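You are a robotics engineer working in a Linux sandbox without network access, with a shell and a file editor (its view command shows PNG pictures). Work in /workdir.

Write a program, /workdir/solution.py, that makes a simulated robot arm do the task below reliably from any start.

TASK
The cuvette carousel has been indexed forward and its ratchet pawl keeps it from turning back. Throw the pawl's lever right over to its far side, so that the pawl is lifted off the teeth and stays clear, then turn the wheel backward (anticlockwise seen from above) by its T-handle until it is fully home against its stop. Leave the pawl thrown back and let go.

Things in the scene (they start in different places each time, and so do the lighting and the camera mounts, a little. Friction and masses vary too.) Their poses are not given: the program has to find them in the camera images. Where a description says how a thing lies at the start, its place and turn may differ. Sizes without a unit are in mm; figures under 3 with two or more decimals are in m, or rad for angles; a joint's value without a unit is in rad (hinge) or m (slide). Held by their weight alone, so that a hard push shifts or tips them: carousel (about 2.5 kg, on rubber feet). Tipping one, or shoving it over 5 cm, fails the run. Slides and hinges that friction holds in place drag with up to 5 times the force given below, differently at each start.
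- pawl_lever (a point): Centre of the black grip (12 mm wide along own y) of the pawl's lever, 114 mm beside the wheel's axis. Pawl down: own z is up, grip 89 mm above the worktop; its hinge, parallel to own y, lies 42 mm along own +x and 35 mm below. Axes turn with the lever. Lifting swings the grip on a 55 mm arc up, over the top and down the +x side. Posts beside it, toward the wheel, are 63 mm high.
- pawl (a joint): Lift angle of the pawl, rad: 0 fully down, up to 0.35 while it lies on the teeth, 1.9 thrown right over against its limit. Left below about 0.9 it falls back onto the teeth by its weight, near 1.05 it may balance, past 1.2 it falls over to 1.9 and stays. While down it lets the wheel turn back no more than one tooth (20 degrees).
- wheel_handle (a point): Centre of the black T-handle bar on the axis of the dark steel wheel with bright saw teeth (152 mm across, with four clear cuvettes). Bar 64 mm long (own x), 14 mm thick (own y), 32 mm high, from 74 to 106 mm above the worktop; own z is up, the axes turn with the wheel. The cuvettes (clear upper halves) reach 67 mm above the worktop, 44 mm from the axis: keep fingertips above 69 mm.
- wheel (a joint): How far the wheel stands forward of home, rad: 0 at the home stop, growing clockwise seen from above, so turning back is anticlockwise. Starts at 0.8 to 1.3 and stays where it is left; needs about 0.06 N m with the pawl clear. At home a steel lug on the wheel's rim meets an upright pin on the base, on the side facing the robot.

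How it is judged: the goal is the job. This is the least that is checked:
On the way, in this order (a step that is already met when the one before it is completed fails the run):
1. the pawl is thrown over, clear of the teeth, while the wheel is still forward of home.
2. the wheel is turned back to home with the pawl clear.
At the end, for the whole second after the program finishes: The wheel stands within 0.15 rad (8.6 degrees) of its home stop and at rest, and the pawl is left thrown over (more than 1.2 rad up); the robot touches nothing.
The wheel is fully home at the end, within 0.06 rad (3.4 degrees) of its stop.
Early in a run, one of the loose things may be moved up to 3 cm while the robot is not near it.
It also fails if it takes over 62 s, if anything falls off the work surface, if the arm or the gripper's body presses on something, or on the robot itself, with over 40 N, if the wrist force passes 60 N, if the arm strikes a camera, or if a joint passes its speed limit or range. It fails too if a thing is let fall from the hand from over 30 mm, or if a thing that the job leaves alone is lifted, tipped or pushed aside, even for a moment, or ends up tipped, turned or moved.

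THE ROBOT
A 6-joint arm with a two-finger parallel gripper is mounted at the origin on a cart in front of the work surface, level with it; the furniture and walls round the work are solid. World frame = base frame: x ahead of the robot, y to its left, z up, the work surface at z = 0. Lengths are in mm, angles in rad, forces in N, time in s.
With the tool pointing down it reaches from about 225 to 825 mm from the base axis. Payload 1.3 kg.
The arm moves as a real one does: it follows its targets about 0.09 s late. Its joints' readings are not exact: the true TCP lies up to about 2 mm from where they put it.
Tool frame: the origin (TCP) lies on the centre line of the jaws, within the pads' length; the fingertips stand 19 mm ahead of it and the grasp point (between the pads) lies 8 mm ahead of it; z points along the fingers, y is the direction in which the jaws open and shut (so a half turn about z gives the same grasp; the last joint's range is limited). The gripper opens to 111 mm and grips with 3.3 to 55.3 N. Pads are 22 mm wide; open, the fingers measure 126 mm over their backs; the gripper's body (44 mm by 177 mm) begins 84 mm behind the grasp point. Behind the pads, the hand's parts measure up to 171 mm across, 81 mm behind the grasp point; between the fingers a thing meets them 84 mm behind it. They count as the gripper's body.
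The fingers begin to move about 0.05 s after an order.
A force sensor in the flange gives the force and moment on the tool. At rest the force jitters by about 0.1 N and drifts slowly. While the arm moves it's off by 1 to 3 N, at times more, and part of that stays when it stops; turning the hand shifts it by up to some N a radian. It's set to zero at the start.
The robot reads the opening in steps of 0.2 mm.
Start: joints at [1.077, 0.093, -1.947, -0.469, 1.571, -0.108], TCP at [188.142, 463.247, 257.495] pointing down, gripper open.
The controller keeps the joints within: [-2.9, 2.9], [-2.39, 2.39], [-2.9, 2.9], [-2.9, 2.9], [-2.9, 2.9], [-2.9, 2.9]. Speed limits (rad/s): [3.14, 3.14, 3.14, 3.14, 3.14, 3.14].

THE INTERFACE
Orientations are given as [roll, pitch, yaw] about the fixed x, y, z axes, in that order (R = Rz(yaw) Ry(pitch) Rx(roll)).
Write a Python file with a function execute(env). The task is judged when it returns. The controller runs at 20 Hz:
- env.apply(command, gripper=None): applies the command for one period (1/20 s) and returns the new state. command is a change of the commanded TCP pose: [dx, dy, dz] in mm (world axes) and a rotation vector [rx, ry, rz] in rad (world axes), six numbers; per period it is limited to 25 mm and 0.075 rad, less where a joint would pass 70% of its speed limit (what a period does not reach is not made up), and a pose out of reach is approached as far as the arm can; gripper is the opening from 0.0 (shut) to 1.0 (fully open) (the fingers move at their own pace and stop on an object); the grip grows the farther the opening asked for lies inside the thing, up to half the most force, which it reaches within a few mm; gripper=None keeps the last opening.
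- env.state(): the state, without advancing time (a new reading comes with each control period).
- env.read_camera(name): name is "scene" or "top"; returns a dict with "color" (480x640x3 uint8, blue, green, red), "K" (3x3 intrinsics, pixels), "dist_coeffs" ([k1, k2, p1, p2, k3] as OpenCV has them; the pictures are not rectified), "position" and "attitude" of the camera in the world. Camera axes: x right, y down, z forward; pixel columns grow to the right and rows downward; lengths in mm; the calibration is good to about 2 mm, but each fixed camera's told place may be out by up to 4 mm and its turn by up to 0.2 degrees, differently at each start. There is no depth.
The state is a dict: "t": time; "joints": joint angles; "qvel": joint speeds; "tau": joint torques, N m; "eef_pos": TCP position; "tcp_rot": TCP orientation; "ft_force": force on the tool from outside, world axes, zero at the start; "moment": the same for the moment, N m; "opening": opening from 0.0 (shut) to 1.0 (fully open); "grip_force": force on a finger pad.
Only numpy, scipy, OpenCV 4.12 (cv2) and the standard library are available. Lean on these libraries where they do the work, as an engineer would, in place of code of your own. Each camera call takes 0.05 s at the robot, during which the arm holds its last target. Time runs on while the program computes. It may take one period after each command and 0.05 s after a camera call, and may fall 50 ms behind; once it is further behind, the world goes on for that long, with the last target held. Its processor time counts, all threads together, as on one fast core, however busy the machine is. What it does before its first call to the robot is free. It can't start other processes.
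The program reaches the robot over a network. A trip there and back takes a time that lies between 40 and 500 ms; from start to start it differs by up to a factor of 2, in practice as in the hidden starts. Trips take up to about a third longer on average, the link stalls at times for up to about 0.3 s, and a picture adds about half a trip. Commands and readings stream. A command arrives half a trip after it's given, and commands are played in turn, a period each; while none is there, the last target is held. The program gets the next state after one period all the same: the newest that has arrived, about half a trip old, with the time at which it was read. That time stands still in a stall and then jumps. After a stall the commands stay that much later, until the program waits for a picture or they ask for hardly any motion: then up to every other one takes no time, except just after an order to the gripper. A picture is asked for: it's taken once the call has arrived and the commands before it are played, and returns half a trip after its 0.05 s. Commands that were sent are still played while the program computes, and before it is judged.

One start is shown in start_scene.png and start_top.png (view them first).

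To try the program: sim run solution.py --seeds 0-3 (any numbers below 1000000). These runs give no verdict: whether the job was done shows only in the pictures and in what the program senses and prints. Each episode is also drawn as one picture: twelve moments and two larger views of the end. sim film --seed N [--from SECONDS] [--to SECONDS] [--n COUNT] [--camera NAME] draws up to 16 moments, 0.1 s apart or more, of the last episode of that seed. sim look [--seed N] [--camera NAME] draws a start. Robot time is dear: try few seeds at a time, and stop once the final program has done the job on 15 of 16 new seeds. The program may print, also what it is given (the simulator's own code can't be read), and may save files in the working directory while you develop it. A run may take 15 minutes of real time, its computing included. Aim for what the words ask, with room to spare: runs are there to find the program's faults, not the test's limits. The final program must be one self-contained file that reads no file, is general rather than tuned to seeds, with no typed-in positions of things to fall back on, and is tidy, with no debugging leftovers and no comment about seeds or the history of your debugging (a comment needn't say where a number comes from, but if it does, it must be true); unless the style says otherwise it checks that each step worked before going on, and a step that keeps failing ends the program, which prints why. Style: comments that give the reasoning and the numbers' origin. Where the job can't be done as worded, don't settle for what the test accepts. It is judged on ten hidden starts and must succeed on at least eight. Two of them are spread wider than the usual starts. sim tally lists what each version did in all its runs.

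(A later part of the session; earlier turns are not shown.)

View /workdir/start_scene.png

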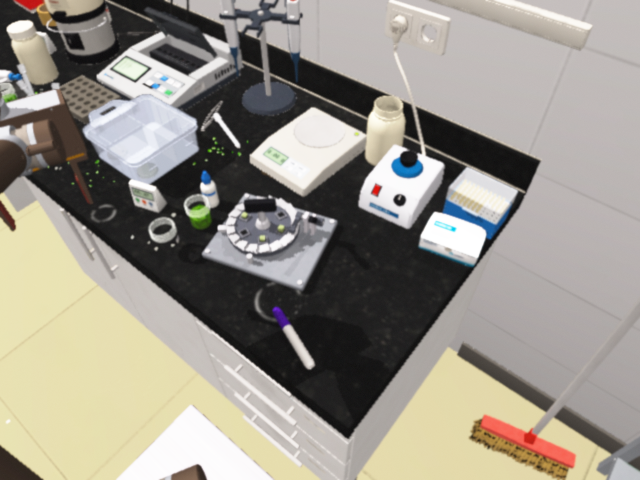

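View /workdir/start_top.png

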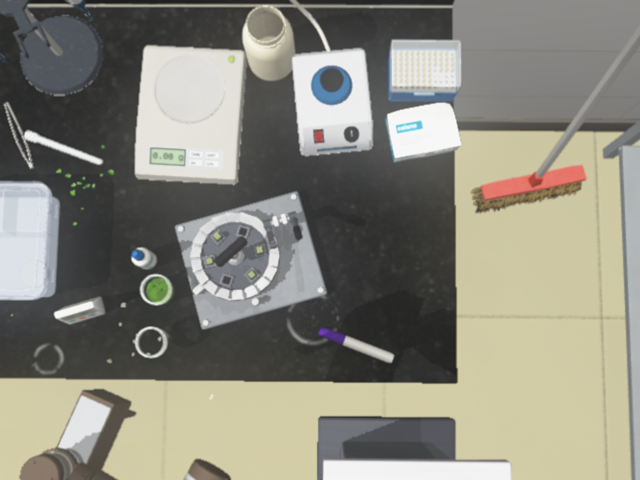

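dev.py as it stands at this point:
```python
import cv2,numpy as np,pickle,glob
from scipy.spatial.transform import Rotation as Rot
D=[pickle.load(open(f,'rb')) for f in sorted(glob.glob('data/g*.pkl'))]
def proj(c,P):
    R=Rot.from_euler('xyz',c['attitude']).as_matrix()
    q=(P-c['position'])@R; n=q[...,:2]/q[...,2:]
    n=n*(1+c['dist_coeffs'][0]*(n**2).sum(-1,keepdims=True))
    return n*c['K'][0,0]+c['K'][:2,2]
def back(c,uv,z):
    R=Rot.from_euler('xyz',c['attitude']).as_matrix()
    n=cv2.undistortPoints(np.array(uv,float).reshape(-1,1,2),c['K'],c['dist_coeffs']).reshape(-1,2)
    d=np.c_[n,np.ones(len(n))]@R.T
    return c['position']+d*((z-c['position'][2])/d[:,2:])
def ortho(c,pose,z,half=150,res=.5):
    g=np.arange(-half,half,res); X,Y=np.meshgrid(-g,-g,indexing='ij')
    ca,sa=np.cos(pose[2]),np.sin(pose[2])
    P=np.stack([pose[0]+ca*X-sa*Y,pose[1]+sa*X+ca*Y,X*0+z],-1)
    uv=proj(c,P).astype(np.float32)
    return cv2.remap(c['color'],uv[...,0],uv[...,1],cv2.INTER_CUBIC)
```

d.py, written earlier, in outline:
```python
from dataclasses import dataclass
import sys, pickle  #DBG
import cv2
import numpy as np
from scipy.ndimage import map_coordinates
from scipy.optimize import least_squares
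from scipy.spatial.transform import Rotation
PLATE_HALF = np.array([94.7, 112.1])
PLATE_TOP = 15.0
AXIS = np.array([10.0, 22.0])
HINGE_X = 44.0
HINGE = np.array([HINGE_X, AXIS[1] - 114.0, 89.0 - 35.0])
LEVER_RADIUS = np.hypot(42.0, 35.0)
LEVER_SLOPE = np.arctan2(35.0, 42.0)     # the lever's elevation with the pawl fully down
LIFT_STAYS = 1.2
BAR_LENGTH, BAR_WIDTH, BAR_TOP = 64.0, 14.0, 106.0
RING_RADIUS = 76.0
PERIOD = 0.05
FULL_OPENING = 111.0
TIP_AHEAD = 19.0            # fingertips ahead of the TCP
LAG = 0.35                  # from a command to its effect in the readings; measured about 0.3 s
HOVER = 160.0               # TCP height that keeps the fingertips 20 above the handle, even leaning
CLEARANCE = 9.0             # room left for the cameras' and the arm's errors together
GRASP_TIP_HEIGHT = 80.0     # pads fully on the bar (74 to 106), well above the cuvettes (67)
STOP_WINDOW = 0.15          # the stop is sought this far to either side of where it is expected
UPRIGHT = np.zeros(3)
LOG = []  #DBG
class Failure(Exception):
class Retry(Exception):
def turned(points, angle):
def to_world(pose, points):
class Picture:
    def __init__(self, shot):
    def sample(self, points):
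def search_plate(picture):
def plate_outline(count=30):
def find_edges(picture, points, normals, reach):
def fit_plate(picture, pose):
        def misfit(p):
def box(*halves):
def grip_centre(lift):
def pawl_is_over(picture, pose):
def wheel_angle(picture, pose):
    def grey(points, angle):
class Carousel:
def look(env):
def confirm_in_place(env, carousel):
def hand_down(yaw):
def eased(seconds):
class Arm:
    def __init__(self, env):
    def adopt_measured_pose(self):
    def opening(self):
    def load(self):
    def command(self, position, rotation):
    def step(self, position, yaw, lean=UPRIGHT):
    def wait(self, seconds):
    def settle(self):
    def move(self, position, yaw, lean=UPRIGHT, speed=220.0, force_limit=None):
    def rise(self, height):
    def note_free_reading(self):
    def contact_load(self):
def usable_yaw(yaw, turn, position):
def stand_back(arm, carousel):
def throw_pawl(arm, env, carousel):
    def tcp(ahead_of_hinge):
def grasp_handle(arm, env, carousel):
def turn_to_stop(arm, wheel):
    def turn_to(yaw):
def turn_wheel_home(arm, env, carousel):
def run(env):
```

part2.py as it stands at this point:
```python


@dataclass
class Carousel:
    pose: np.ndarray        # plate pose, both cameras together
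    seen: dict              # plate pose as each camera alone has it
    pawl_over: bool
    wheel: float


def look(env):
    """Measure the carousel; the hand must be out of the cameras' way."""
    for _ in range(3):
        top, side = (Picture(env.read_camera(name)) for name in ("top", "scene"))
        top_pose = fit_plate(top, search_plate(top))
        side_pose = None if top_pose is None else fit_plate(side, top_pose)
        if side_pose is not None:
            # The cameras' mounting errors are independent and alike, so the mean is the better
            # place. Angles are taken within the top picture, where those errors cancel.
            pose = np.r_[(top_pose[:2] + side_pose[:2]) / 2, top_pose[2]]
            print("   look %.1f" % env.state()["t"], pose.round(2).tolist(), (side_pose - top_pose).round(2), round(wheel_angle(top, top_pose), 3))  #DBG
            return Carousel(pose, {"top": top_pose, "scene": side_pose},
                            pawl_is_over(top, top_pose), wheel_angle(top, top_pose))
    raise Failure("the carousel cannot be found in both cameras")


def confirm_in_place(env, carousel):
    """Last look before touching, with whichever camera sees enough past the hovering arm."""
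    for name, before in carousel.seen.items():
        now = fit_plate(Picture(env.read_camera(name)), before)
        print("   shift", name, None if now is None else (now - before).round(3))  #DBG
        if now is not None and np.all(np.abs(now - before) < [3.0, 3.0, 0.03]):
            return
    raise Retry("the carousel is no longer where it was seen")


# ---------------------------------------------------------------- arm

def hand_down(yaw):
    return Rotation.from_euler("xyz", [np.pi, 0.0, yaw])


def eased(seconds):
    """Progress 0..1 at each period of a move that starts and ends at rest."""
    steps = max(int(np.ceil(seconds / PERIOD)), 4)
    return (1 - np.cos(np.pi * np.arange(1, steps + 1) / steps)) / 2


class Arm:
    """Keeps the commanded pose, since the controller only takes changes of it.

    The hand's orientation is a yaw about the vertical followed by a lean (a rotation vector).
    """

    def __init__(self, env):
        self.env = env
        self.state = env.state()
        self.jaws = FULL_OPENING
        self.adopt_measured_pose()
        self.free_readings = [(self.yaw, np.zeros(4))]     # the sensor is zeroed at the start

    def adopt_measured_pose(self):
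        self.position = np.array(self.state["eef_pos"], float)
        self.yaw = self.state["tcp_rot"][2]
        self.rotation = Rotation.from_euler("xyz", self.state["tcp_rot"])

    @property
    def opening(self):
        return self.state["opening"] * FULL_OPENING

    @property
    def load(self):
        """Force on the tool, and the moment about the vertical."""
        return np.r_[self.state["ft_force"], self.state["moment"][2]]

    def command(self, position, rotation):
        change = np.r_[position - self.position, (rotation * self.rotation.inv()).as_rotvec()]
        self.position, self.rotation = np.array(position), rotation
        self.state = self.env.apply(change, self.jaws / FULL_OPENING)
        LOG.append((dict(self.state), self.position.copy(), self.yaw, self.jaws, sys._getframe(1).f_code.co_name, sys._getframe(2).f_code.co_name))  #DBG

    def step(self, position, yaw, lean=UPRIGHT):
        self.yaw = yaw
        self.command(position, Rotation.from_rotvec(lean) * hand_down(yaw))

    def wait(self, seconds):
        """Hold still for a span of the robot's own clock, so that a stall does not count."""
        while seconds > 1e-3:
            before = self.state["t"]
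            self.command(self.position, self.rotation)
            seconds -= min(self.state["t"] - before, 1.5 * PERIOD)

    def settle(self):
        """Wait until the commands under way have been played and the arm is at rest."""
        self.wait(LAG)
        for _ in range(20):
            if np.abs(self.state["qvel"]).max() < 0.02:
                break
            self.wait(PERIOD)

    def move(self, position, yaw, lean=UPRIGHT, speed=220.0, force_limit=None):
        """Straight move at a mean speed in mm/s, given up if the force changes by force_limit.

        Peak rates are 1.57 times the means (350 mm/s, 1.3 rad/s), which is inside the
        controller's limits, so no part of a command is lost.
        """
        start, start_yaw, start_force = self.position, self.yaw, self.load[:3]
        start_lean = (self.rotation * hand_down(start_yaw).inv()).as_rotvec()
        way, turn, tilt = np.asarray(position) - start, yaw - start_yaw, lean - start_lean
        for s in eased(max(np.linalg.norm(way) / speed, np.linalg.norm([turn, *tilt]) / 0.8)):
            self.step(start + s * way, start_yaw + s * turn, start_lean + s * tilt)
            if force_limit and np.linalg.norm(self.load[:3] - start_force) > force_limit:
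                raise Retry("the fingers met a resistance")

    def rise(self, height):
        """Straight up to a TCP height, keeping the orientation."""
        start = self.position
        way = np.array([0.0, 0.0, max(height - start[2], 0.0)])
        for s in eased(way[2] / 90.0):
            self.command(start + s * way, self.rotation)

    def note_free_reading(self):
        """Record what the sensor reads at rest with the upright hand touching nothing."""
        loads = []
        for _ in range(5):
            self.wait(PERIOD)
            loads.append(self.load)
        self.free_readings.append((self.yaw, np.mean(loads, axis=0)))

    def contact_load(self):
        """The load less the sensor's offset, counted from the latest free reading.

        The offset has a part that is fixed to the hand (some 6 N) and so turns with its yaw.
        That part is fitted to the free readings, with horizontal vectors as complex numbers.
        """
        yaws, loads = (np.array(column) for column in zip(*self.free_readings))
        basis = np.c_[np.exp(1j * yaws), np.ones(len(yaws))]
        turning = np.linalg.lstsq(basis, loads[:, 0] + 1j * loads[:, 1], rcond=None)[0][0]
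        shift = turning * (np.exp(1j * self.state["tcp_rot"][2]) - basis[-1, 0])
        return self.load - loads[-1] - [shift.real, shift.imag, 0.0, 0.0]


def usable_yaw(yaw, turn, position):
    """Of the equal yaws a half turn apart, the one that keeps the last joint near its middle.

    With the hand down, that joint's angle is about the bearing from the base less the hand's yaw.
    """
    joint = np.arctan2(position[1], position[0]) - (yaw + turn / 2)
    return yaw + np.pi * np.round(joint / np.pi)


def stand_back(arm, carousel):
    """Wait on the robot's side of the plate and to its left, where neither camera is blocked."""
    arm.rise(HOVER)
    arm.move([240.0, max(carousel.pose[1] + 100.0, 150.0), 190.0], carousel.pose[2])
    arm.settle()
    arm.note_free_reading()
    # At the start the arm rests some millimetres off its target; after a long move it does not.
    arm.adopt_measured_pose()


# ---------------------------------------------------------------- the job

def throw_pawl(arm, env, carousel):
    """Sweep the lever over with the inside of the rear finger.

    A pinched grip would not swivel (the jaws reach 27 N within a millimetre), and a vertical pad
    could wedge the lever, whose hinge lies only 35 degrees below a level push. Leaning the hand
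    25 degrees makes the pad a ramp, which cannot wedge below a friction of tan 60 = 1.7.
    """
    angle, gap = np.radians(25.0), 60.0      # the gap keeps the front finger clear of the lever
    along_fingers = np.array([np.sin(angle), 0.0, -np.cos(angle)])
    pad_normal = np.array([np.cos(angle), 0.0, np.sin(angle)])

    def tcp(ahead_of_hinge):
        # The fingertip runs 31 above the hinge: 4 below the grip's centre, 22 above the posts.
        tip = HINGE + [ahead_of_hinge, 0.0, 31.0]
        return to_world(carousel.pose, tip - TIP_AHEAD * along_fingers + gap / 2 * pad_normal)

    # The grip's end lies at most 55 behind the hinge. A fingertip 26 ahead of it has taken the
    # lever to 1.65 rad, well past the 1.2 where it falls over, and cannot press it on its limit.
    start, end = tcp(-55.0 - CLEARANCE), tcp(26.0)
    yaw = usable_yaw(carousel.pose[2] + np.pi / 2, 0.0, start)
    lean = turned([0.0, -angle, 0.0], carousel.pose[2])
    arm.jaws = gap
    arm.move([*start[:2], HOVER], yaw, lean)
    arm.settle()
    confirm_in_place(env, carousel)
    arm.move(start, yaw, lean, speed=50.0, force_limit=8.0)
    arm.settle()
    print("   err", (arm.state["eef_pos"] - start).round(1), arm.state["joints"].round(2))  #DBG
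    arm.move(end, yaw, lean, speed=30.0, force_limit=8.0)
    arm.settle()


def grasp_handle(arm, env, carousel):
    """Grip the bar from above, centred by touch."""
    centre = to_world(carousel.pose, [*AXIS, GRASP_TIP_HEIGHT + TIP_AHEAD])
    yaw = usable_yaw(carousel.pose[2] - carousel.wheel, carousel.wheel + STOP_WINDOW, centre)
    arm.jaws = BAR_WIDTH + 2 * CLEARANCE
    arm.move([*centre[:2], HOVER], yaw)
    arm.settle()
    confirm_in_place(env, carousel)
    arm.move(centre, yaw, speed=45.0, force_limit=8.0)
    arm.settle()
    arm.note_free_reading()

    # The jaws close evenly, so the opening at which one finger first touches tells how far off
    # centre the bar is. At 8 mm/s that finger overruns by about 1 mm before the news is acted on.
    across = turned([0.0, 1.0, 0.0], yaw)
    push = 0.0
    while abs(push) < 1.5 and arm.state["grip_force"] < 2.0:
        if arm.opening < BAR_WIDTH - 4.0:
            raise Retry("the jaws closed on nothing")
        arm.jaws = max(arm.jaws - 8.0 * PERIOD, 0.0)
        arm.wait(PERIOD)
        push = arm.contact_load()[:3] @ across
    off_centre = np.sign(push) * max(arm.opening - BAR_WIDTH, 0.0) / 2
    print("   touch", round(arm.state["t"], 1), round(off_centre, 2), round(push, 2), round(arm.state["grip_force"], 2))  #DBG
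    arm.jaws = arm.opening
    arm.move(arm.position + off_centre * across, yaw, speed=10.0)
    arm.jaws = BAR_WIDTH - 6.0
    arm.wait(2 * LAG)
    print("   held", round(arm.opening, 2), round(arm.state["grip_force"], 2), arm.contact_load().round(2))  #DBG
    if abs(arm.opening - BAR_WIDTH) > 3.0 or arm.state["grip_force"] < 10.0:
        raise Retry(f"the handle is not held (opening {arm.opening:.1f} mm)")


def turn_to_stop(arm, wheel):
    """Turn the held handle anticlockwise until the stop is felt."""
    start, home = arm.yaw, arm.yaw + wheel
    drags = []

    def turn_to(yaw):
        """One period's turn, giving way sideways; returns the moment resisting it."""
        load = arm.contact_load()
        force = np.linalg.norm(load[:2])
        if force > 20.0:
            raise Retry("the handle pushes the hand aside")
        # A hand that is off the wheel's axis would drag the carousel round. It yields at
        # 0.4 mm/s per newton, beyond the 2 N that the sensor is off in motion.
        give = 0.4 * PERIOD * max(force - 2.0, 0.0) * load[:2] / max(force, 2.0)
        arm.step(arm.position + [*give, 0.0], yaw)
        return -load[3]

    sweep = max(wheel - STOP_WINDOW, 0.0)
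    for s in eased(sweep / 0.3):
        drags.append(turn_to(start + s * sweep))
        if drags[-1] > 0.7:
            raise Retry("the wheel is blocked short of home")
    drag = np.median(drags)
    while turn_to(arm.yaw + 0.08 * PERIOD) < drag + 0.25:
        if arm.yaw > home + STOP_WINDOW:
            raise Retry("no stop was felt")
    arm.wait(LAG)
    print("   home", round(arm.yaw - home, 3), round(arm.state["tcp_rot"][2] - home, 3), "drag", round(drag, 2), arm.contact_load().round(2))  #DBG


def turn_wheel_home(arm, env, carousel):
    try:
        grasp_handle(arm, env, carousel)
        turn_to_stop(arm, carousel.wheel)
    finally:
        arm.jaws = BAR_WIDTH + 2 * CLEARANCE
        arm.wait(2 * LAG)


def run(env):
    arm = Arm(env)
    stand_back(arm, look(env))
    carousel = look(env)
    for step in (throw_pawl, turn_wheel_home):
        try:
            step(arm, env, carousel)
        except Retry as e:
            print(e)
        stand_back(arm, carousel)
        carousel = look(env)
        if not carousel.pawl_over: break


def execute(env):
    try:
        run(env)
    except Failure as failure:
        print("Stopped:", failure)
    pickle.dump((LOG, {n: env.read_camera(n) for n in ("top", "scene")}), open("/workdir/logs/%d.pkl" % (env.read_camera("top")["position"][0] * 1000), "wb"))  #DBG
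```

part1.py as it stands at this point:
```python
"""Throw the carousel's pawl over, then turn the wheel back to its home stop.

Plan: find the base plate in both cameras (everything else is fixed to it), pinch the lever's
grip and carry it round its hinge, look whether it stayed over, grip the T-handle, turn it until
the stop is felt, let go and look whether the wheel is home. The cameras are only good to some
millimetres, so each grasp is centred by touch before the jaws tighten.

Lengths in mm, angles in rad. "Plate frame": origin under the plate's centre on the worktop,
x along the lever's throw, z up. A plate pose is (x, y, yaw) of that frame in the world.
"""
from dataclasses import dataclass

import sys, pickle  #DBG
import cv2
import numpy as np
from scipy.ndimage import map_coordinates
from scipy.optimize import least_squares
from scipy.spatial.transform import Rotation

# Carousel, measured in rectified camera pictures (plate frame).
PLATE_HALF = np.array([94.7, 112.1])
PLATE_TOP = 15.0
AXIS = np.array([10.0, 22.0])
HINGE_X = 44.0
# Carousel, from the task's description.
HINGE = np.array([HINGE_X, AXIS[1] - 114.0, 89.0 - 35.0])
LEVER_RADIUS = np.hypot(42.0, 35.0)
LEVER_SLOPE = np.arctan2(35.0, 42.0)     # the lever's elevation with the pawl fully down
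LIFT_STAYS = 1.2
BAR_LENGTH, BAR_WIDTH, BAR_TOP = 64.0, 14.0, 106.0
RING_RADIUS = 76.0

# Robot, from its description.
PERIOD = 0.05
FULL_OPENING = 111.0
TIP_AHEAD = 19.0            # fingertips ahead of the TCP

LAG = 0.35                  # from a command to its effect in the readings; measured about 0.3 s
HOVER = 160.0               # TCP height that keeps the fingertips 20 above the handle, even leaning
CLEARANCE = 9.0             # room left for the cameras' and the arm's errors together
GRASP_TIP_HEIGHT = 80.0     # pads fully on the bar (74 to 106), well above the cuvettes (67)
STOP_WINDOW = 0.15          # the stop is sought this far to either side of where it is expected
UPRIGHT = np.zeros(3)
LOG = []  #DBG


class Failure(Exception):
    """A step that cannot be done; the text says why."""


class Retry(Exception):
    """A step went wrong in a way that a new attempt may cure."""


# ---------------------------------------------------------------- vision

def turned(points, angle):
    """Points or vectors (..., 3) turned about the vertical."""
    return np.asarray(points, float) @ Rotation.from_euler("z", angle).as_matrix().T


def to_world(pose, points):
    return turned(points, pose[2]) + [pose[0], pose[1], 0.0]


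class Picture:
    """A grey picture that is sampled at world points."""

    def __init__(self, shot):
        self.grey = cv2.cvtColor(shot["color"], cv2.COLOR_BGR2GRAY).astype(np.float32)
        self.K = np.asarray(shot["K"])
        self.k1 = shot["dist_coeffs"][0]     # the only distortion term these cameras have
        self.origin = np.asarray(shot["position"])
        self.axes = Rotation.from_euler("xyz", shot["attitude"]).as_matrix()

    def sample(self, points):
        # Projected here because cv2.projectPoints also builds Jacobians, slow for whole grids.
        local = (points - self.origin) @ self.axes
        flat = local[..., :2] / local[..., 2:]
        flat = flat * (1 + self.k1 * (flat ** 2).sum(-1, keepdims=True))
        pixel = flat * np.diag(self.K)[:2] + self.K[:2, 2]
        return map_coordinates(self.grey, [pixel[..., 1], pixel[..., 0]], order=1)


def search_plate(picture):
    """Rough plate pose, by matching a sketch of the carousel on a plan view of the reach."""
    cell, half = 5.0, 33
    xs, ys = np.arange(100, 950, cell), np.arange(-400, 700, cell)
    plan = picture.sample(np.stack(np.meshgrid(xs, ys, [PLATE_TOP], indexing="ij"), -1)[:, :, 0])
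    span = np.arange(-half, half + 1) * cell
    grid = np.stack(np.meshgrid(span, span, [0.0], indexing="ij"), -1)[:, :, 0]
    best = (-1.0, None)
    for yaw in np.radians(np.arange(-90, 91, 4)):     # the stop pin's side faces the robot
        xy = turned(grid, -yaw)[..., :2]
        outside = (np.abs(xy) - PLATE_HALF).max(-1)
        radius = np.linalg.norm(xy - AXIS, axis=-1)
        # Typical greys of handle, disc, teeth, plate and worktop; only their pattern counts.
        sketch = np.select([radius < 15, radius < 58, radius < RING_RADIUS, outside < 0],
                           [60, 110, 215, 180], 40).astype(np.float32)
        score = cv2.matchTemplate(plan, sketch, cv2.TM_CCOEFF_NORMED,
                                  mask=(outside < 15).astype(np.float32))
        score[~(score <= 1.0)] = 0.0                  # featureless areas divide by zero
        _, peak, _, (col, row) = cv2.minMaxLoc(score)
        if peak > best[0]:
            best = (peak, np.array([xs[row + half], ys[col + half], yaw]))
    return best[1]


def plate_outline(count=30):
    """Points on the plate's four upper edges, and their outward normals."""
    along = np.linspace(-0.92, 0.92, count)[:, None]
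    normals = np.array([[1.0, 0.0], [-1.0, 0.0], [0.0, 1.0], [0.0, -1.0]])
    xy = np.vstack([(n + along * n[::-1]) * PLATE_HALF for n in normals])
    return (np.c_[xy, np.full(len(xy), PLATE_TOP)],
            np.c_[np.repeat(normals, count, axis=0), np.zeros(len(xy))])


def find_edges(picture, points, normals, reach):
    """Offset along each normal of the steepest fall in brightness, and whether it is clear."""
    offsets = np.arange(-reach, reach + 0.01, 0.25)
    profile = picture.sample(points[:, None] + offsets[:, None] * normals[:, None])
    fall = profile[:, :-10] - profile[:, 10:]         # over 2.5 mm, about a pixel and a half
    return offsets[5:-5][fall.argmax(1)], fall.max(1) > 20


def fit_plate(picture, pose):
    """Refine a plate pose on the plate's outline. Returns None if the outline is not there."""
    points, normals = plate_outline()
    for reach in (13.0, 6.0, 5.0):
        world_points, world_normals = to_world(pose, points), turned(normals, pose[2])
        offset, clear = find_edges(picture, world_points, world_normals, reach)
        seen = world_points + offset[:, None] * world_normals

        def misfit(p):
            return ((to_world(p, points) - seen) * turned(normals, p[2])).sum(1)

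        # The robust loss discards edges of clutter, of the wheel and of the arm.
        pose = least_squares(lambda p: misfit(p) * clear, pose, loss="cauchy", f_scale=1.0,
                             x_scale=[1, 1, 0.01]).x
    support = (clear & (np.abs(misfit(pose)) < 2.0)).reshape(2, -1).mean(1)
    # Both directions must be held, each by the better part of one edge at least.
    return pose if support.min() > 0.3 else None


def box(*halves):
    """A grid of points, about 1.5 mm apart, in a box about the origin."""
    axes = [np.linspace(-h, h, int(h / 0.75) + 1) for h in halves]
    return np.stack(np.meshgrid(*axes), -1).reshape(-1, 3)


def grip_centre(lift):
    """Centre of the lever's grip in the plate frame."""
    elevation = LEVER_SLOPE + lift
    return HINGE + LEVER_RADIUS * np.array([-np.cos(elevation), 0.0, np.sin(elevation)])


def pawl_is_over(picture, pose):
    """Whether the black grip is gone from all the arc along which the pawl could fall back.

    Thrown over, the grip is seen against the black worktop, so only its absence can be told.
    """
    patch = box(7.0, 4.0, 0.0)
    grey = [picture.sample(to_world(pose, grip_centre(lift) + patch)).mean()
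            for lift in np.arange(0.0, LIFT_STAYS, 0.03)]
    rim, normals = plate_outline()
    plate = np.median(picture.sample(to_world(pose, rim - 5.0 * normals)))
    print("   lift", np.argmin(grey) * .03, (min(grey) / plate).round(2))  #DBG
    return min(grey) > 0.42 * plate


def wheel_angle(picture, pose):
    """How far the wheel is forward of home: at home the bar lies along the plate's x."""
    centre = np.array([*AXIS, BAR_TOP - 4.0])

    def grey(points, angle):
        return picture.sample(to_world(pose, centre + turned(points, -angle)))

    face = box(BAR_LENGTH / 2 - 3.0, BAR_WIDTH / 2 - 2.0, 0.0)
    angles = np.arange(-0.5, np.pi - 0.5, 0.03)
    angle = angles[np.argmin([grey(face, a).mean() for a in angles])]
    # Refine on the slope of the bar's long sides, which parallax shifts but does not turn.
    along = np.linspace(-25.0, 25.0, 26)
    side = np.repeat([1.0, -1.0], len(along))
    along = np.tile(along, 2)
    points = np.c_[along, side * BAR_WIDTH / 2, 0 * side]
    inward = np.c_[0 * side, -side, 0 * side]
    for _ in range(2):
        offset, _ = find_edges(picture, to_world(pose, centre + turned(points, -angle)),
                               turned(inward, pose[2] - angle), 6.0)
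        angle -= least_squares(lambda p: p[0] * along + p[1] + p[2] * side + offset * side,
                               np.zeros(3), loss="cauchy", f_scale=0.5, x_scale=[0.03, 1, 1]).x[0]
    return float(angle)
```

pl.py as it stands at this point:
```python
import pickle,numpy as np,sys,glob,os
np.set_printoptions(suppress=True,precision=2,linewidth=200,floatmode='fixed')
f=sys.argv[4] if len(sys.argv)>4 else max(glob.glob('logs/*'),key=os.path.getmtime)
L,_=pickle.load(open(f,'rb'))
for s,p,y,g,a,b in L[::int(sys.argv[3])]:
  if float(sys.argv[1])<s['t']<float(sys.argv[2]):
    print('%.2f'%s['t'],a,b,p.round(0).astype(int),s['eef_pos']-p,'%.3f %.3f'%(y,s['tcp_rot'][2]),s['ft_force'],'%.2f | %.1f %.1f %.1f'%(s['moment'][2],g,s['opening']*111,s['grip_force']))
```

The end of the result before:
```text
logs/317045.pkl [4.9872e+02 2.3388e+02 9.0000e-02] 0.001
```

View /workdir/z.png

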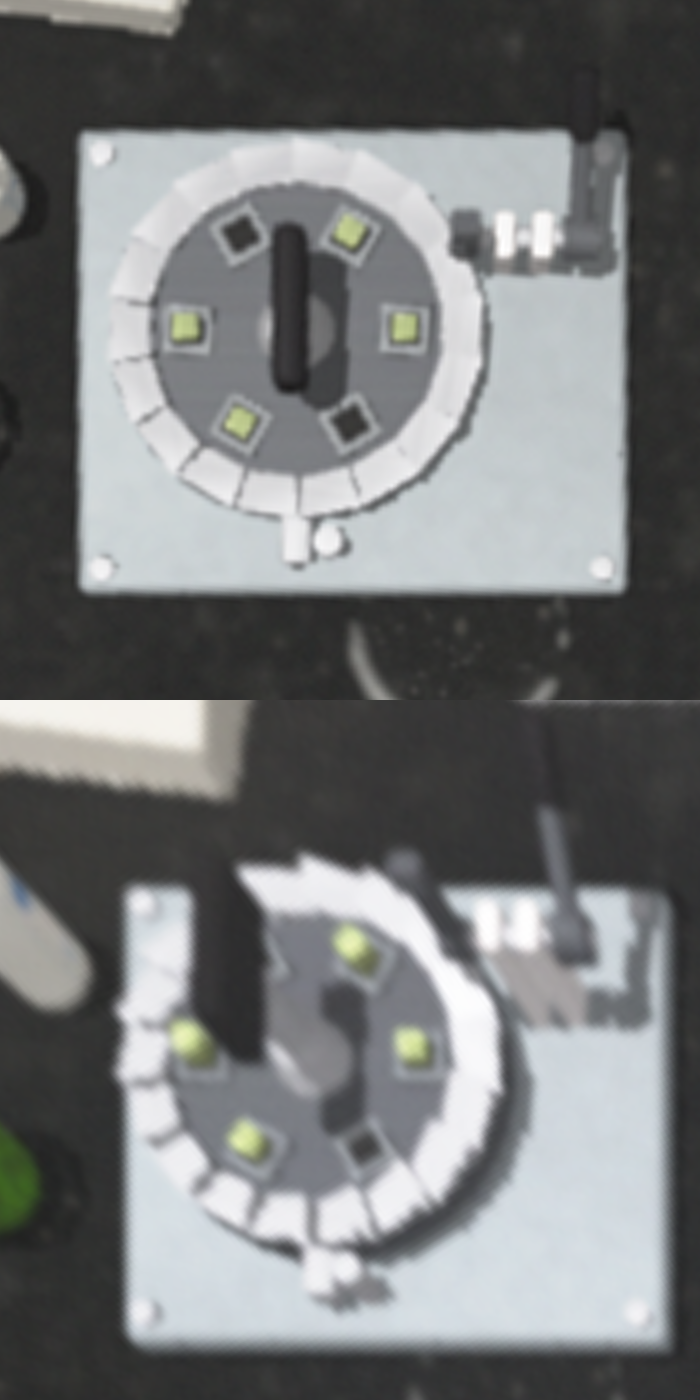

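```bash
cd /workdir; python3 - <<'E'
s=open('part2.py').read()
a=s.index('def turn_to_stop');b=s.index('def turn_wheel_home')
s=s[:a]+'''def turn_to_stop(arm, wheel):
    """Turn the held handle anticlockwise until the stop is felt."""
    # Any position error left at the grasp would pull at the carousel, so it is given up.
    position = np.array(arm.state["eef_pos"])
    start, home = arm.yaw, arm.yaw + wheel

    def turn_to(yaw):
        """One period's turn; returns the moment resisting it."""
        arm.step(position, yaw)
        load = arm.contact_load()
        if np.linalg.norm(load[:3]) > 25.0:
            raise Retry("the handle pushes the hand aside")
        return -load[3]

    sweep = max(wheel - STOP_WINDOW, 0.0)
    drags = []
    for s in eased(sweep / 0.3):
        drags.append(turn_to(start + s * sweep))
        if drags[-1] > 2 * MOST_DRAG:
            raise Retry("the wheel is blocked short of home")
    drag = np.median(drags) if sweep > 0.3 else MOST_DRAG     # a short turn gives no measure
    while turn_to(arm.yaw + 0.07 * PERIOD) < drag + 0.15:
        if arm.yaw > home + STOP_WINDOW + 0.05:
            raise Retry("no stop was felt")
    print("   home", round(arm.yaw - home, 3), round(arm.state["tcp_rot"][2] - home, 3), "drag", round(drag, 2), arm.contact_load().round(2))  #DBG


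'''+s[b:]
a=s.index('def run(env)');b=s.index('def execute')
s=s[:a]+'''def run(env):
    """Look, do the next step that is still undone, stand back, and look again."""
    arm = Arm(env)
    stand_back(arm, look(env))
    tries = Counter()
    trouble = "nothing"
    while True:
        carousel = look(env)
        if not carousel.pawl_over:
            step, seconds, undone = throw_pawl, 14.0, "the pawl is not thrown over"
        elif carousel.wheel > HOME_TOLERANCE:
            step, seconds, undone = turn_wheel_home, 20.0, "the wheel is not home"
        else:
            return
        if tries[step] == 3 or env.state()["t"] + seconds > TIME_LIMIT:
            raise Failure(f"{undone}, and tries or time have run out (last trouble: {trouble})")
        tries[step] += 1
        try:
            step(arm, env, carousel)
        except Retry as reason:
            trouble = str(reason)
            print("Backing off:", trouble)
        stand_back(arm, carousel)


'''+s[b:]
s=s.replace('''        run(env)
''','''        run(env)
        print("Done: the pawl is thrown over and the wheel is home.")
''')
open('part2.py','w').write(s)
s=open('part1.py').read()
a=s.index('def pawl_is_over');b=s.index('def wheel_angle')
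s=s[:a]+'''def pawl_is_over(picture, pose):
    """Whether the black grip is gone from the near side and the lever's shaft lies on the far one.

    Thrown over, the grip itself is seen against the black worktop and cannot be told from it.
    """
    rim, normals = plate_outline()
    plate = np.median(picture.sample(to_world(pose, rim - 5.0 * normals)))
    black = picture.sample(to_world(pose, box(3.0, 3.0, 0.0) + [*AXIS, BAR_TOP])).mean()

    def lightness(points):
        """0 for the handle's black and 1 for the plate, whatever the lighting."""
        return (picture.sample(to_world(pose, points)).mean() - black) / (plate - black)

    near = min(lightness(lever_point(lift, LEVER_RADIUS) + box(7.0, 4.0, 0.0))
               for lift in np.arange(0.0, LIFT_ON_TEETH + 0.1, 0.03))
    far = lightness(lever_point(LIFT_LIMIT, 35.0) + box(4.0, 2.0, 0.0))
    print("   pawl", near.round(2), far.round(2))  #DBG
    return near > 0.2 and far < 0.7


'''+s[b:]
a=s.index('def grip_centre');b=s.index('def pawl_is_over')
s=s[:a]+'''def lever_point(lift, radius):
    """A point on the lever's centre line, in the plate frame."""
    elevation = LEVER_SLOPE + lift
    return HINGE + radius * np.array([-np.cos(elevation), 0.0, np.sin(elevation)])


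'''+s[b:]
s=s.replace('LIFT_STAYS = 1.2','LIFT_ON_TEETH, LIFT_LIMIT = 0.35, 1.9')
s=s.replace('RING_RADIUS = 76.0\n','RING_RADIUS = 76.0\nMOST_DRAG = 5 * 0.06                     # N m, turning the wheel with the pawl clear\nTIME_LIMIT = 62.0\n')
s=s.replace('STOP_WINDOW = 0.15 ','STOP_WINDOW = 0.1  ').replace('UPRIGHT =','HOME_TOLERANCE = 0.03       # half of what the task allows; the wheel is seen to about 0.01\nUPRIGHT =')
s=s.replace('from dataclasses','from collections import Counter\nfrom dataclasses')
open('part1.py','w').write(s)
E
python3 -c "
from part1 import *
from dev import D
for d in D:
    T=Picture(d['top']);pawl_is_over(T,fit_plate(T,search_plate(T)))"
cat part1.py part2.py > d.py; sim run d.py --seeds 1-2
cat > fs.py <<'E'
import pickle,numpy as np,sys,glob,os
np.set_printoptions(suppress=True,precision=1,linewidth=200,floatmode='fixed')
for f in sorted(glob.glob('logs/*'),key=os.path.getmtime)[-int(sys.argv[1]):]:
  L,_=pickle.load(open(f,'rb'));print(f)
  F0=[s['ft_force'] for s,p,y,g,a,b in L if b=='note_free_reading']
  T=[l for l in L if l[5] in('turn_to','turn_wheel_home')]
  for s,p,y,g,a,b in T[::7]:
    b=(6.37+1j)*(np.exp(1j*s['tcp_rot'][2])-np.exp(1.185j))
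    print('%.2f'%s['t'],s['eef_pos']-p,'%.3f %.3f'%(y,s['tcp_rot'][2]),s['ft_force'],'%.2f | %.1f %.1f'%(s['moment'][2],s['opening']*111,s['grip_force']))
  print(F0[-6],F0[-1])
E
python3 fs.py 2
```

```text
   pawl -0.16 0.95
   pawl -0.09 0.95
   pawl -0.08 1.09
   pawl -0.04 0.99
   pawl -0.07 0.93
   pawl -0.06 1.01
   pawl -0.17 1.03
   pawl -0.05 0.98
   pawl -0.06 0.99
   pawl -0.12 1.01
   pawl -0.14 0.99
   pawl -0.16 0.96
seed 1: ran (35.63 s, 0.8 s of it while the program computed)
  peaks (forces smoothed over 0.04 s; joint_speed as a share of its limit): {'wrist_N': 7.5, 'joint_speed': 0.41}
  printed:
       look 0.7 [426.95, 268.3, 0.49] [ 3.81 -5.88  0.  ] 0.948
       pawl -0.04 0.99
       look 3.7 [426.95, 268.28, 0.49] [ 3.75 -5.92  0.  ] 0.948
       pawl -0.04 0.99
       shift top [-0.112 -0.157 -0.001]
       err [-0.1 -0.   0.1] [ 0.23  0.51 -2.42 -1.78  1.68  1.33]
       look 15.5 [426.85, 268.24, 0.49] [ 3.56 -5.99 -0.  ] 0.947
       pawl 0.97 0.4
       shift top [-0.161  0.165  0.001]
       touch 23.2 -0.0 -1.99 7.59
       held 13.92 27.64 [-2.46 -1.3   1.77 -0.06]
       home 0.043 0.01 drag 0.1 [-4.13  3.04  3.22 -0.28]
       look 33.2 [426.83, 268.22, 0.49] [ 3.56 -6.06 -0.  ] -0.004
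       pawl 0.97 0.39
    Done: the pawl is thrown over and the wheel is home.
seed 2: ran (36.57 s, 0.79 s of it while the program computed)
  peaks (forces smoothed over 0.04 s; joint_speed as a share of its limit): {'wrist_N': 16.78, 'joint_speed': 0.56}
  printed:
       look 0.7 [511.54, 97.66, -0.3] [-6.32  2.78  0.  ] 1.103
       pawl -0.06 1.01
       look 4.4 [511.56, 97.66, -0.3] [-6.3   2.75  0.  ] 1.104
       pawl -0.05 1.01
       shift top [ 0.066  0.242 -0.002]
       err [-0.   0.1  0.2] [-0.05  0.49 -2.47 -1.82  1.46 -1.34]
       look 16.1 [511.6, 97.62, -0.3] [-6.18  2.72  0.  ] 1.103
       pawl 0.84 0.35
       shift top [-0.075 -0.069 -0.001]
       touch 23.5 -1.14 -1.89 0.89
       held 13.92 27.64 [-0.86 -0.43  0.83  0.11]
       home 0.044 0.007 drag 0.13 [-11.9   -2.16  12.59  -0.34]
       look 34.3 [511.54, 97.65, -0.3] [-6.29  2.77  0.  ] -0.003
       pawl 0.82 0.3
    Done: the pawl is thrown over and the wheel is home.
seed 1 drawn, picture: /workdir/pics/film_18_1.png
seed 2 drawn, picture: /workdir/pics/film_18_2.png
2 run
logs/319295.pkl
24.15 [-0.0  0.0 -0.0] -0.460 -0.464 [-8.7 -0.1  1.4] -0.10 | 13.9 27.6
24.51 [ 0.0 -0.0 -0.0] -0.420 -0.461 [-9.5  0.3  3.8] -0.19 | 13.9 27.6
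24.86 [ 0.1  0.1 -0.0] -0.324 -0.415 [-10.5  -1.6   5.7] -0.17 | 13.9 27.7
25.21 [ 0.1  0.2 -0.0] -0.186 -0.315 [-10.1  -1.2   5.7] -0.18 | 13.9 27.7
25.57 [ 0.2  0.5 -0.0] -0.026 -0.171 [-8.8 -1.1  4.1] -0.17 | 13.9 27.7
25.91 [ 0.2  0.8 -0.0] 0.133 -0.014 [-7.4 -0.7  3.0] -0.17 | 13.9 27.7
26.26 [ 0.2  1.1 -0.0] 0.266 0.144 [-5.7 -1.0  2.6] -0.13 | 13.9 27.7
26.59 [ 0.1  1.4 -0.0] 0.355 0.269 [-5.7 -0.6  2.1] -0.14 | 13.9 27.6
26.98 [ 0.1  1.5 -0.0] 0.386 0.362 [-6.4 -0.1  2.7] -0.13 | 13.9 27.7
27.32 [ 0.2  1.5 -0.0] 0.411 0.384 [-7.3  0.6  3.2] -0.14 | 13.9 27.8
27.67 [ 0.1  1.5 -0.0] 0.435 0.407 [-7.8  1.6  3.4] -0.13 | 13.9 27.8
28.02 [ 0.1  1.5 -0.0] 0.460 0.432 [-7.5  2.2  3.1] -0.12 | 13.9 27.8
28.35 [ 0.1  1.6 -0.0] 0.484 0.454 [-7.0  1.9  3.1] -0.13 | 13.9 27.8
28.72 [ 0.1  1.6 -0.0] 0.509 0.480 [-7.3  1.9  3.1] -0.13 | 13.9 27.8
29.07 [ 0.1  1.6 -0.0] 0.530 0.498 [-7.0  2.5  2.8] -0.40 | 13.9 27.9
29.42 [ 0.6  1.4 -0.2] 0.530 0.539 [-3.1  2.2  1.0] -0.00 | 15.9 1.3
29.75 [ 4.4 -5.6 -0.4] 0.530 0.519 [-2.8 -0.9 -0.3] -0.01 | 32.0 0.0
[-3.0 -0.3 -0.6] [-3.3 -0.8 -0.3]
logs/303814.pkl
24.45 [0.0 0.0 0.0] -1.404 -1.403 [-4.0  0.1  0.3] 0.10 | 13.9 27.6
24.81 [-0.1 -0.0 -0.0] -1.369 -1.402 [-4.2  0.4  0.7] -0.01 | 13.9 27.7
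25.06 [-0.0 -0.0 -0.0] -1.285 -1.378 [-6.2  0.2  2.6] -0.11 | 13.9 27.7
25.51 [-0.1 -0.0 -0.1] -1.160 -1.284 [-9.7 -0.8  7.8] -0.14 | 13.9 27.7
25.86 [-0.2 -0.1 -0.1] -1.008 -1.157 [-9.8 -1.4  7.6] -0.13 | 13.9 27.7
26.21 [-0.3 -0.1 -0.1] -0.844 -1.004 [-11.0  -1.5   9.1] -0.13 | 13.9 27.7
26.56 [-0.4 -0.2 -0.1] -0.686 -0.841 [-12.0  -2.6   9.5] -0.14 | 13.9 27.7
26.89 [-0.4 -0.3 -0.1] -0.552 -0.713 [-12.3  -2.5  10.5] -0.14 | 13.9 27.7
27.23 [-0.5 -0.3 -0.1] -0.455 -0.581 [-12.2  -2.8  10.3] -0.14 | 13.9 27.7
27.60 [-0.5 -0.4 -0.1] -0.406 -0.470 [-13.5  -3.3  11.3] -0.15 | 13.9 27.6
27.96 [-0.5 -0.5 -0.1] -0.387 -0.414 [-13.3  -2.7  11.2] -0.14 | 13.9 27.6
28.31 [-0.5 -0.5 -0.1] -0.363 -0.394 [-13.8  -3.0  11.6] -0.14 | 13.9 27.6
28.66 [-0.5 -0.5 -0.1] -0.338 -0.370 [-13.0  -3.5  11.6] -0.14 | 13.9 27.6
29.00 [-0.5 -0.5 -0.1] -0.314 -0.346 [-13.4  -3.2  11.7] -0.14 | 13.9 27.6
29.34 [-0.6 -0.5 -0.1] -0.289 -0.322 [-13.6  -3.2  11.7] -0.14 | 13.9 27.6
29.70 [-0.6 -0.5 -0.1] -0.265 -0.297 [-13.6  -3.0  11.8] -0.16 | 13.9 27.6
30.05 [-0.5 -0.6 -0.1] -0.258 -0.285 [-13.3  -2.8  11.7] -0.66 | 13.9 27.9
30.38 [-0.3  0.0 -1.8] -0.258 -0.254 [-1.9 -1.1 -1.2] -0.04 | 31.5 0.0
[-2.2 -1.2 -0.5] [-2.0 -1.0 -0.6]
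```

```bash
cd /workdir; python3 - <<'E'
s=open('part2.py').read()
s=s.replace('''    # Any position error left at the grasp would pull at the carousel, so it is given up.
    position = np.array(arm.state["eef_pos"])
    start, home = arm.yaw, arm.yaw + wheel
''','''    # The wheel's axle now decides where the hand is. The target is put on the measured position
    # and follows it sideways, or the controller would wind up and pull at the carousel.
    arm.step(arm.state["eef_pos"], arm.yaw)
    start, home = arm.yaw, arm.yaw + wheel
''').replace('''        arm.step(position, yaw)
        load''','''        arm.step(arm.position + [0.1, 0.1, 0.0] * (arm.state["eef_pos"] - arm.position), yaw)
        load''').replace('''        arm.jaws = BAR_WIDTH + 2 * CLEARANCE
        arm.wait(2 * LAG)''','''        arm.jaws = BAR_WIDTH + 4 * CLEARANCE     # wide, since the freed hand may spring aside
        arm.wait(2 * LAG)''')
open('part2.py','w').write(s)
E
cat part1.py part2.py > d.py
python3 - <<'E'
from d import *
L,pics,p=pickle.load(open('ex.pkl','rb'));rng=np.random.default_rng(0)
for n in('top','scene'):
  p0=fit_plate(Picture(pics[0][n]),p)
  for k in (2,3):
    P=Picture(pics[k][n]);bad=0
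    for _ in range(150):
        a=rng.uniform(0,6.3);b=p0+np.r_[rng.uniform(5,30)*np.array([np.cos(a),np.sin(a)]),0]
        q=fit_plate(P,b);bad+= q is not None and np.all(abs(q-b)<[3,3,.03])
    print(n,k,'missed moves',bad)
E
sim run d.py --seeds 2-5; python3 fs.py 4 | awk 'NR%2==1'
```

```text
top 2 missed moves 0
top 3 missed moves 0
scene 2 missed moves 0
scene 3 missed moves 0
seed 2: ran (36.56 s, 0.82 s of it while the program computed)
  peaks (forces smoothed over 0.04 s; joint_speed as a share of its limit): {'wrist_N': 15.18, 'joint_speed': 0.56}
  printed:
       look 0.7 [511.54, 97.66, -0.3] [-6.32  2.78  0.  ] 1.103
       pawl -0.06 1.01
       look 4.4 [511.56, 97.66, -0.3] [-6.3   2.75  0.  ] 1.104
       pawl -0.05 1.01
       shift top [ 0.066  0.242 -0.002]
       err [-0.   0.1  0.2] [-0.05  0.49 -2.47 -1.82  1.46 -1.34]
       look 16.1 [511.6, 97.62, -0.3] [-6.18  2.72  0.  ] 1.103
       pawl 0.84 0.35
       shift top [-0.075 -0.069 -0.001]
       touch 23.5 -1.14 -1.89 0.89
       held 13.92 27.64 [-0.86 -0.43  0.83  0.11]
       home 0.044 0.007 drag 0.13 [-9.89 -1.65 12.45 -0.31]
       look 34.3 [511.53, 97.66, -0.3] [-6.28  2.78  0.  ] -0.004
       pawl 0.82 0.3
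    Done: the pawl is thrown over and the wheel is home.
seed 3: ran (35.64 s, 0.87 s of it while the program computed)
  peaks (forces smoothed over 0.04 s; joint_speed as a share of its limit): {'wrist_N': 7.48, 'joint_speed': 0.57}
  printed:
       look 0.7 [461.27, 165.55, 0.04] [-0.51  2.46  0.  ] 0.84
       pawl -0.16 0.95
       look 4.3 [461.24, 165.56, 0.04] [-0.57  2.52  0.  ] 0.843
       pawl -0.16 0.95
       shift top [-0.074 -0.107 -0.002]
       err [ 0.3 -0.1  0.2] [ 0.04  0.49 -2.52 -1.88  1.57 -1.57]
       look 16.3 [461.15, 165.55, 0.04] [-0.73  2.5  -0.  ] 0.842
       pawl 0.89 0.18
       shift top [-0.041  0.017 -0.001]
       touch 23.7 0.5 1.69 0.82
       held 13.92 27.66 [ 3.43  1.59 -0.93 -0.09]
       home 0.033 0.007 drag 0.13 [-0.85  0.08  7.33 -0.38]
       look 33.3 [461.08, 165.53, 0.04] [-0.87  2.43  0.  ] 0.003
       pawl 0.9 0.21
    Done: the pawl is thrown over and the wheel is home.
seed 4: ran (35.83 s, 0.89 s of it while the program computed)
  peaks (forces smoothed over 0.04 s; joint_speed as a share of its limit): {'wrist_N': 11.12, 'joint_speed': 0.49}
  printed:
       look 0.8 [478.38, 207.37, 0.25] [ 1.29 -0.69  0.01] 0.975
       pawl -0.05 0.98
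       look 4.0 [478.36, 207.36, 0.25] [ 1.25 -0.7   0.01] 0.973
       pawl -0.06 0.97
       shift top [ 0.053 -0.332 -0.001]
       err [0.  0.1 0.1] [ 0.1   0.52 -2.39 -1.77  1.63  1.43]
       look 15.8 [478.28, 207.34, 0.25] [ 1.09 -0.77  0.01] 0.974
       pawl 0.85 0.27
       shift top [ 0.044 -0.02  -0.001]
       touch 23.2 1.14 1.54 0.72
       held 13.92 27.65 [ 6.08  2.41 -2.44  0.  ]
       home 0.04 0.008 drag 0.06 [-5.04 -2.03  9.44 -0.24]
       look 33.4 [478.25, 207.35, 0.25] [ 1.03 -0.73  0.01] -0.008
       pawl 0.85 0.28
    Done: the pawl is thrown over and the wheel is home.
seed 5: ran (37.74 s, 0.92 s of it while the program computed)
  peaks (forces smoothed over 0.04 s; joint_speed as a share of its limit): {'wrist_N': 8.1, 'joint_speed': 0.37}
  printed:
       look 1.0 [516.02, 154.32, 0.17] [ 2.39 -0.11  0.01] 1.239
       pawl -0.17 1.03
       look 4.2 [516.0, 154.33, 0.17] [ 2.32 -0.15  0.01] 1.238
       pawl -0.17 1.03
       shift top [ 0.022 -0.517 -0.001]
       err [ 0.  -0.   0.1] [-0.01  0.53 -2.33 -1.72  1.65  1.4 ]
       look 16.1 [516.01, 154.31, 0.17] [ 2.3  -0.15  0.  ] 1.238
       pawl 0.87 0.25
       shift top [-0.31  -0.042 -0.002]
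       touch 23.9 -0.68 -2.13 0.96
       held 13.92 27.65 [-3.01 -1.04  2.42  0.05]
       home 0.051 0.009 drag 0.01 [-4.88  0.78  6.76 -0.17]
       look 35.4 [515.99, 154.29, 0.17] [ 2.28 -0.12  0.  ] -0.004
       pawl 0.88 0.31
    Done: the pawl is thrown over and the wheel is home.
seed 2 drawn, picture: /workdir/pics/film_22_2.png
seed 3 drawn, picture: /workdir/pics/film_22_3.png
seed 4 drawn, picture: /workdir/pics/film_22_4.png
seed 5 drawn, picture: /workdir/pics/film_22_5.png
4 run
logs/303814.pkl
24.85 [-0.0 -0.0 -0.0] -1.369 -1.402 [-4.4  0.3  0.7] -0.02 | 13.9 27.7
25.55 [-0.0 -0.0 -0.1] -1.160 -1.287 [-9.6 -1.0  7.5] -0.12 | 13.9 27.7
26.23 [-0.1 -0.0 -0.1] -0.844 -1.021 [-11.4  -1.4   8.8] -0.15 | 13.9 27.7
26.94 [-0.1 -0.1 -0.1] -0.552 -0.714 [-12.9  -2.3  10.1] -0.14 | 13.9 27.7
27.65 [-0.1 -0.1 -0.1] -0.406 -0.471 [-12.2  -2.6  11.5] -0.14 | 13.9 27.7
28.35 [-0.0 -0.1 -0.1] -0.363 -0.395 [-11.5  -2.7  11.8] -0.13 | 13.9 27.6
29.05 [-0.0 -0.0 -0.1] -0.314 -0.346 [-11.2  -2.8  11.9] -0.13 | 13.9 27.6
29.74 [-0.0 -0.0 -0.1] -0.265 -0.298 [-11.7  -2.6  11.9] -0.15 | 13.9 27.6
30.44 [-0.2 -0.0 -1.6] -0.258 -0.254 [-2.8 -1.4 -1.0] -0.03 | 43.9 0.0
logs/319297.pkl
25.07 [ 0.0  0.0 -0.0] -0.759 -0.799 [ 1.1 -1.0  2.7] -0.13 | 13.9 27.7
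25.75 [ 0.2  0.3 -0.1] -0.504 -0.642 [ 0.7 -0.8  4.5] -0.16 | 13.9 27.7
26.43 [ 0.3  0.5 -0.1] -0.198 -0.337 [ 2.7 -0.7  3.7] -0.14 | 13.9 27.7
27.15 [ 0.2  0.5 -0.1] -0.063 -0.093 [ 1.4 -1.2  4.9] -0.15 | 13.9 27.7
27.87 [ 0.1  0.2 -0.1] -0.014 -0.034 [-0.2 -2.1  6.4] -0.14 | 13.9 27.7
28.57 [ 0.0  0.1 -0.1] 0.035 0.014 [-0.2 -1.4  6.5] -0.14 | 13.9 27.7
29.25 [ 0.0  0.1 -0.1] 0.070 0.050 [-1.0 -0.6  6.9] -0.62 | 13.9 27.9
[ 0.4 -1.5 -0.9] [ 0.2 -1.7 -0.6]
24.22 [ 0.0 -0.0 -0.0] -0.720 -0.717 [ 7.6  7.9 -2.4] -0.05 | 13.9 27.7
24.89 [ 0.0  0.0 -0.1] -0.589 -0.681 [1.6 5.5 3.9] -0.14 | 13.9 27.6
25.62 [-0.0 -0.1 -0.1] -0.296 -0.435 [-1.5  3.9  6.3] -0.14 | 13.9 27.6
26.32 [-0.0 -0.2 -0.1] 0.004 -0.127 [-3.9  2.3  7.9] -0.12 | 13.9 27.6
27.02 [-0.0 -0.1 -0.1] 0.150 0.105 [-4.8  1.3  8.7] -0.10 | 13.9 27.7
27.73 [ 0.0 -0.1 -0.1] 0.195 0.171 [-5.0  0.5  9.5] -0.11 | 13.9 27.7
28.43 [ 0.0 -0.0 -0.1] 0.244 0.220 [-4.9  0.4  9.7] -0.09 | 13.9 27.7
29.09 [ 0.0 -0.0 -0.1] 0.293 0.261 [-5.5  1.2  9.3] -0.30 | 13.9 27.7
29.82 [-0.7  0.1 -1.9] 0.293 0.297 [-0.1  2.5 -0.6] -0.03 | 49.9 0.0
logs/294866.pkl
25.32 [ 0.0 -0.0 -0.0] -1.032 -1.063 [-1.5 -5.1  2.6] -0.17 | 13.9 27.7
26.02 [ 0.1  0.1 -0.0] -0.844 -0.948 [-2.0 -4.5  3.6] -0.25 | 13.9 27.7
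26.69 [ 0.2  0.2 -0.0] -0.541 -0.699 [-0.8 -2.9  3.2] -0.22 | 13.9 27.7
27.44 [ 0.2  0.3 -0.0] -0.224 -0.353 [ 0.4 -0.8  2.9] -0.18 | 13.9 27.7
28.14 [ 0.1  0.3 -0.0] 0.006 -0.120 [-0.7 -0.1  4.7] -0.14 | 13.9 27.7
28.84 [ 0.0  0.2 -0.0] 0.082 0.051 [-0.9 -0.3  6.1] -0.13 | 13.9 27.7
29.52 [ 0.0  0.1 -0.0] 0.131 0.096 [-1.2  0.1  6.1] -0.11 | 13.9 27.7
30.23 [-0.0  0.1 -0.0] 0.180 0.145 [-1.6  0.2  6.7] -0.12 | 13.9 27.7
30.93 [ 0.0  0.0 -0.0] 0.225 0.186 [-2.3  0.1  6.1] -0.47 | 13.9 27.8
[ 2.7 -0.4 -0.1] [ 2.9 -0.6 -0.4]
```

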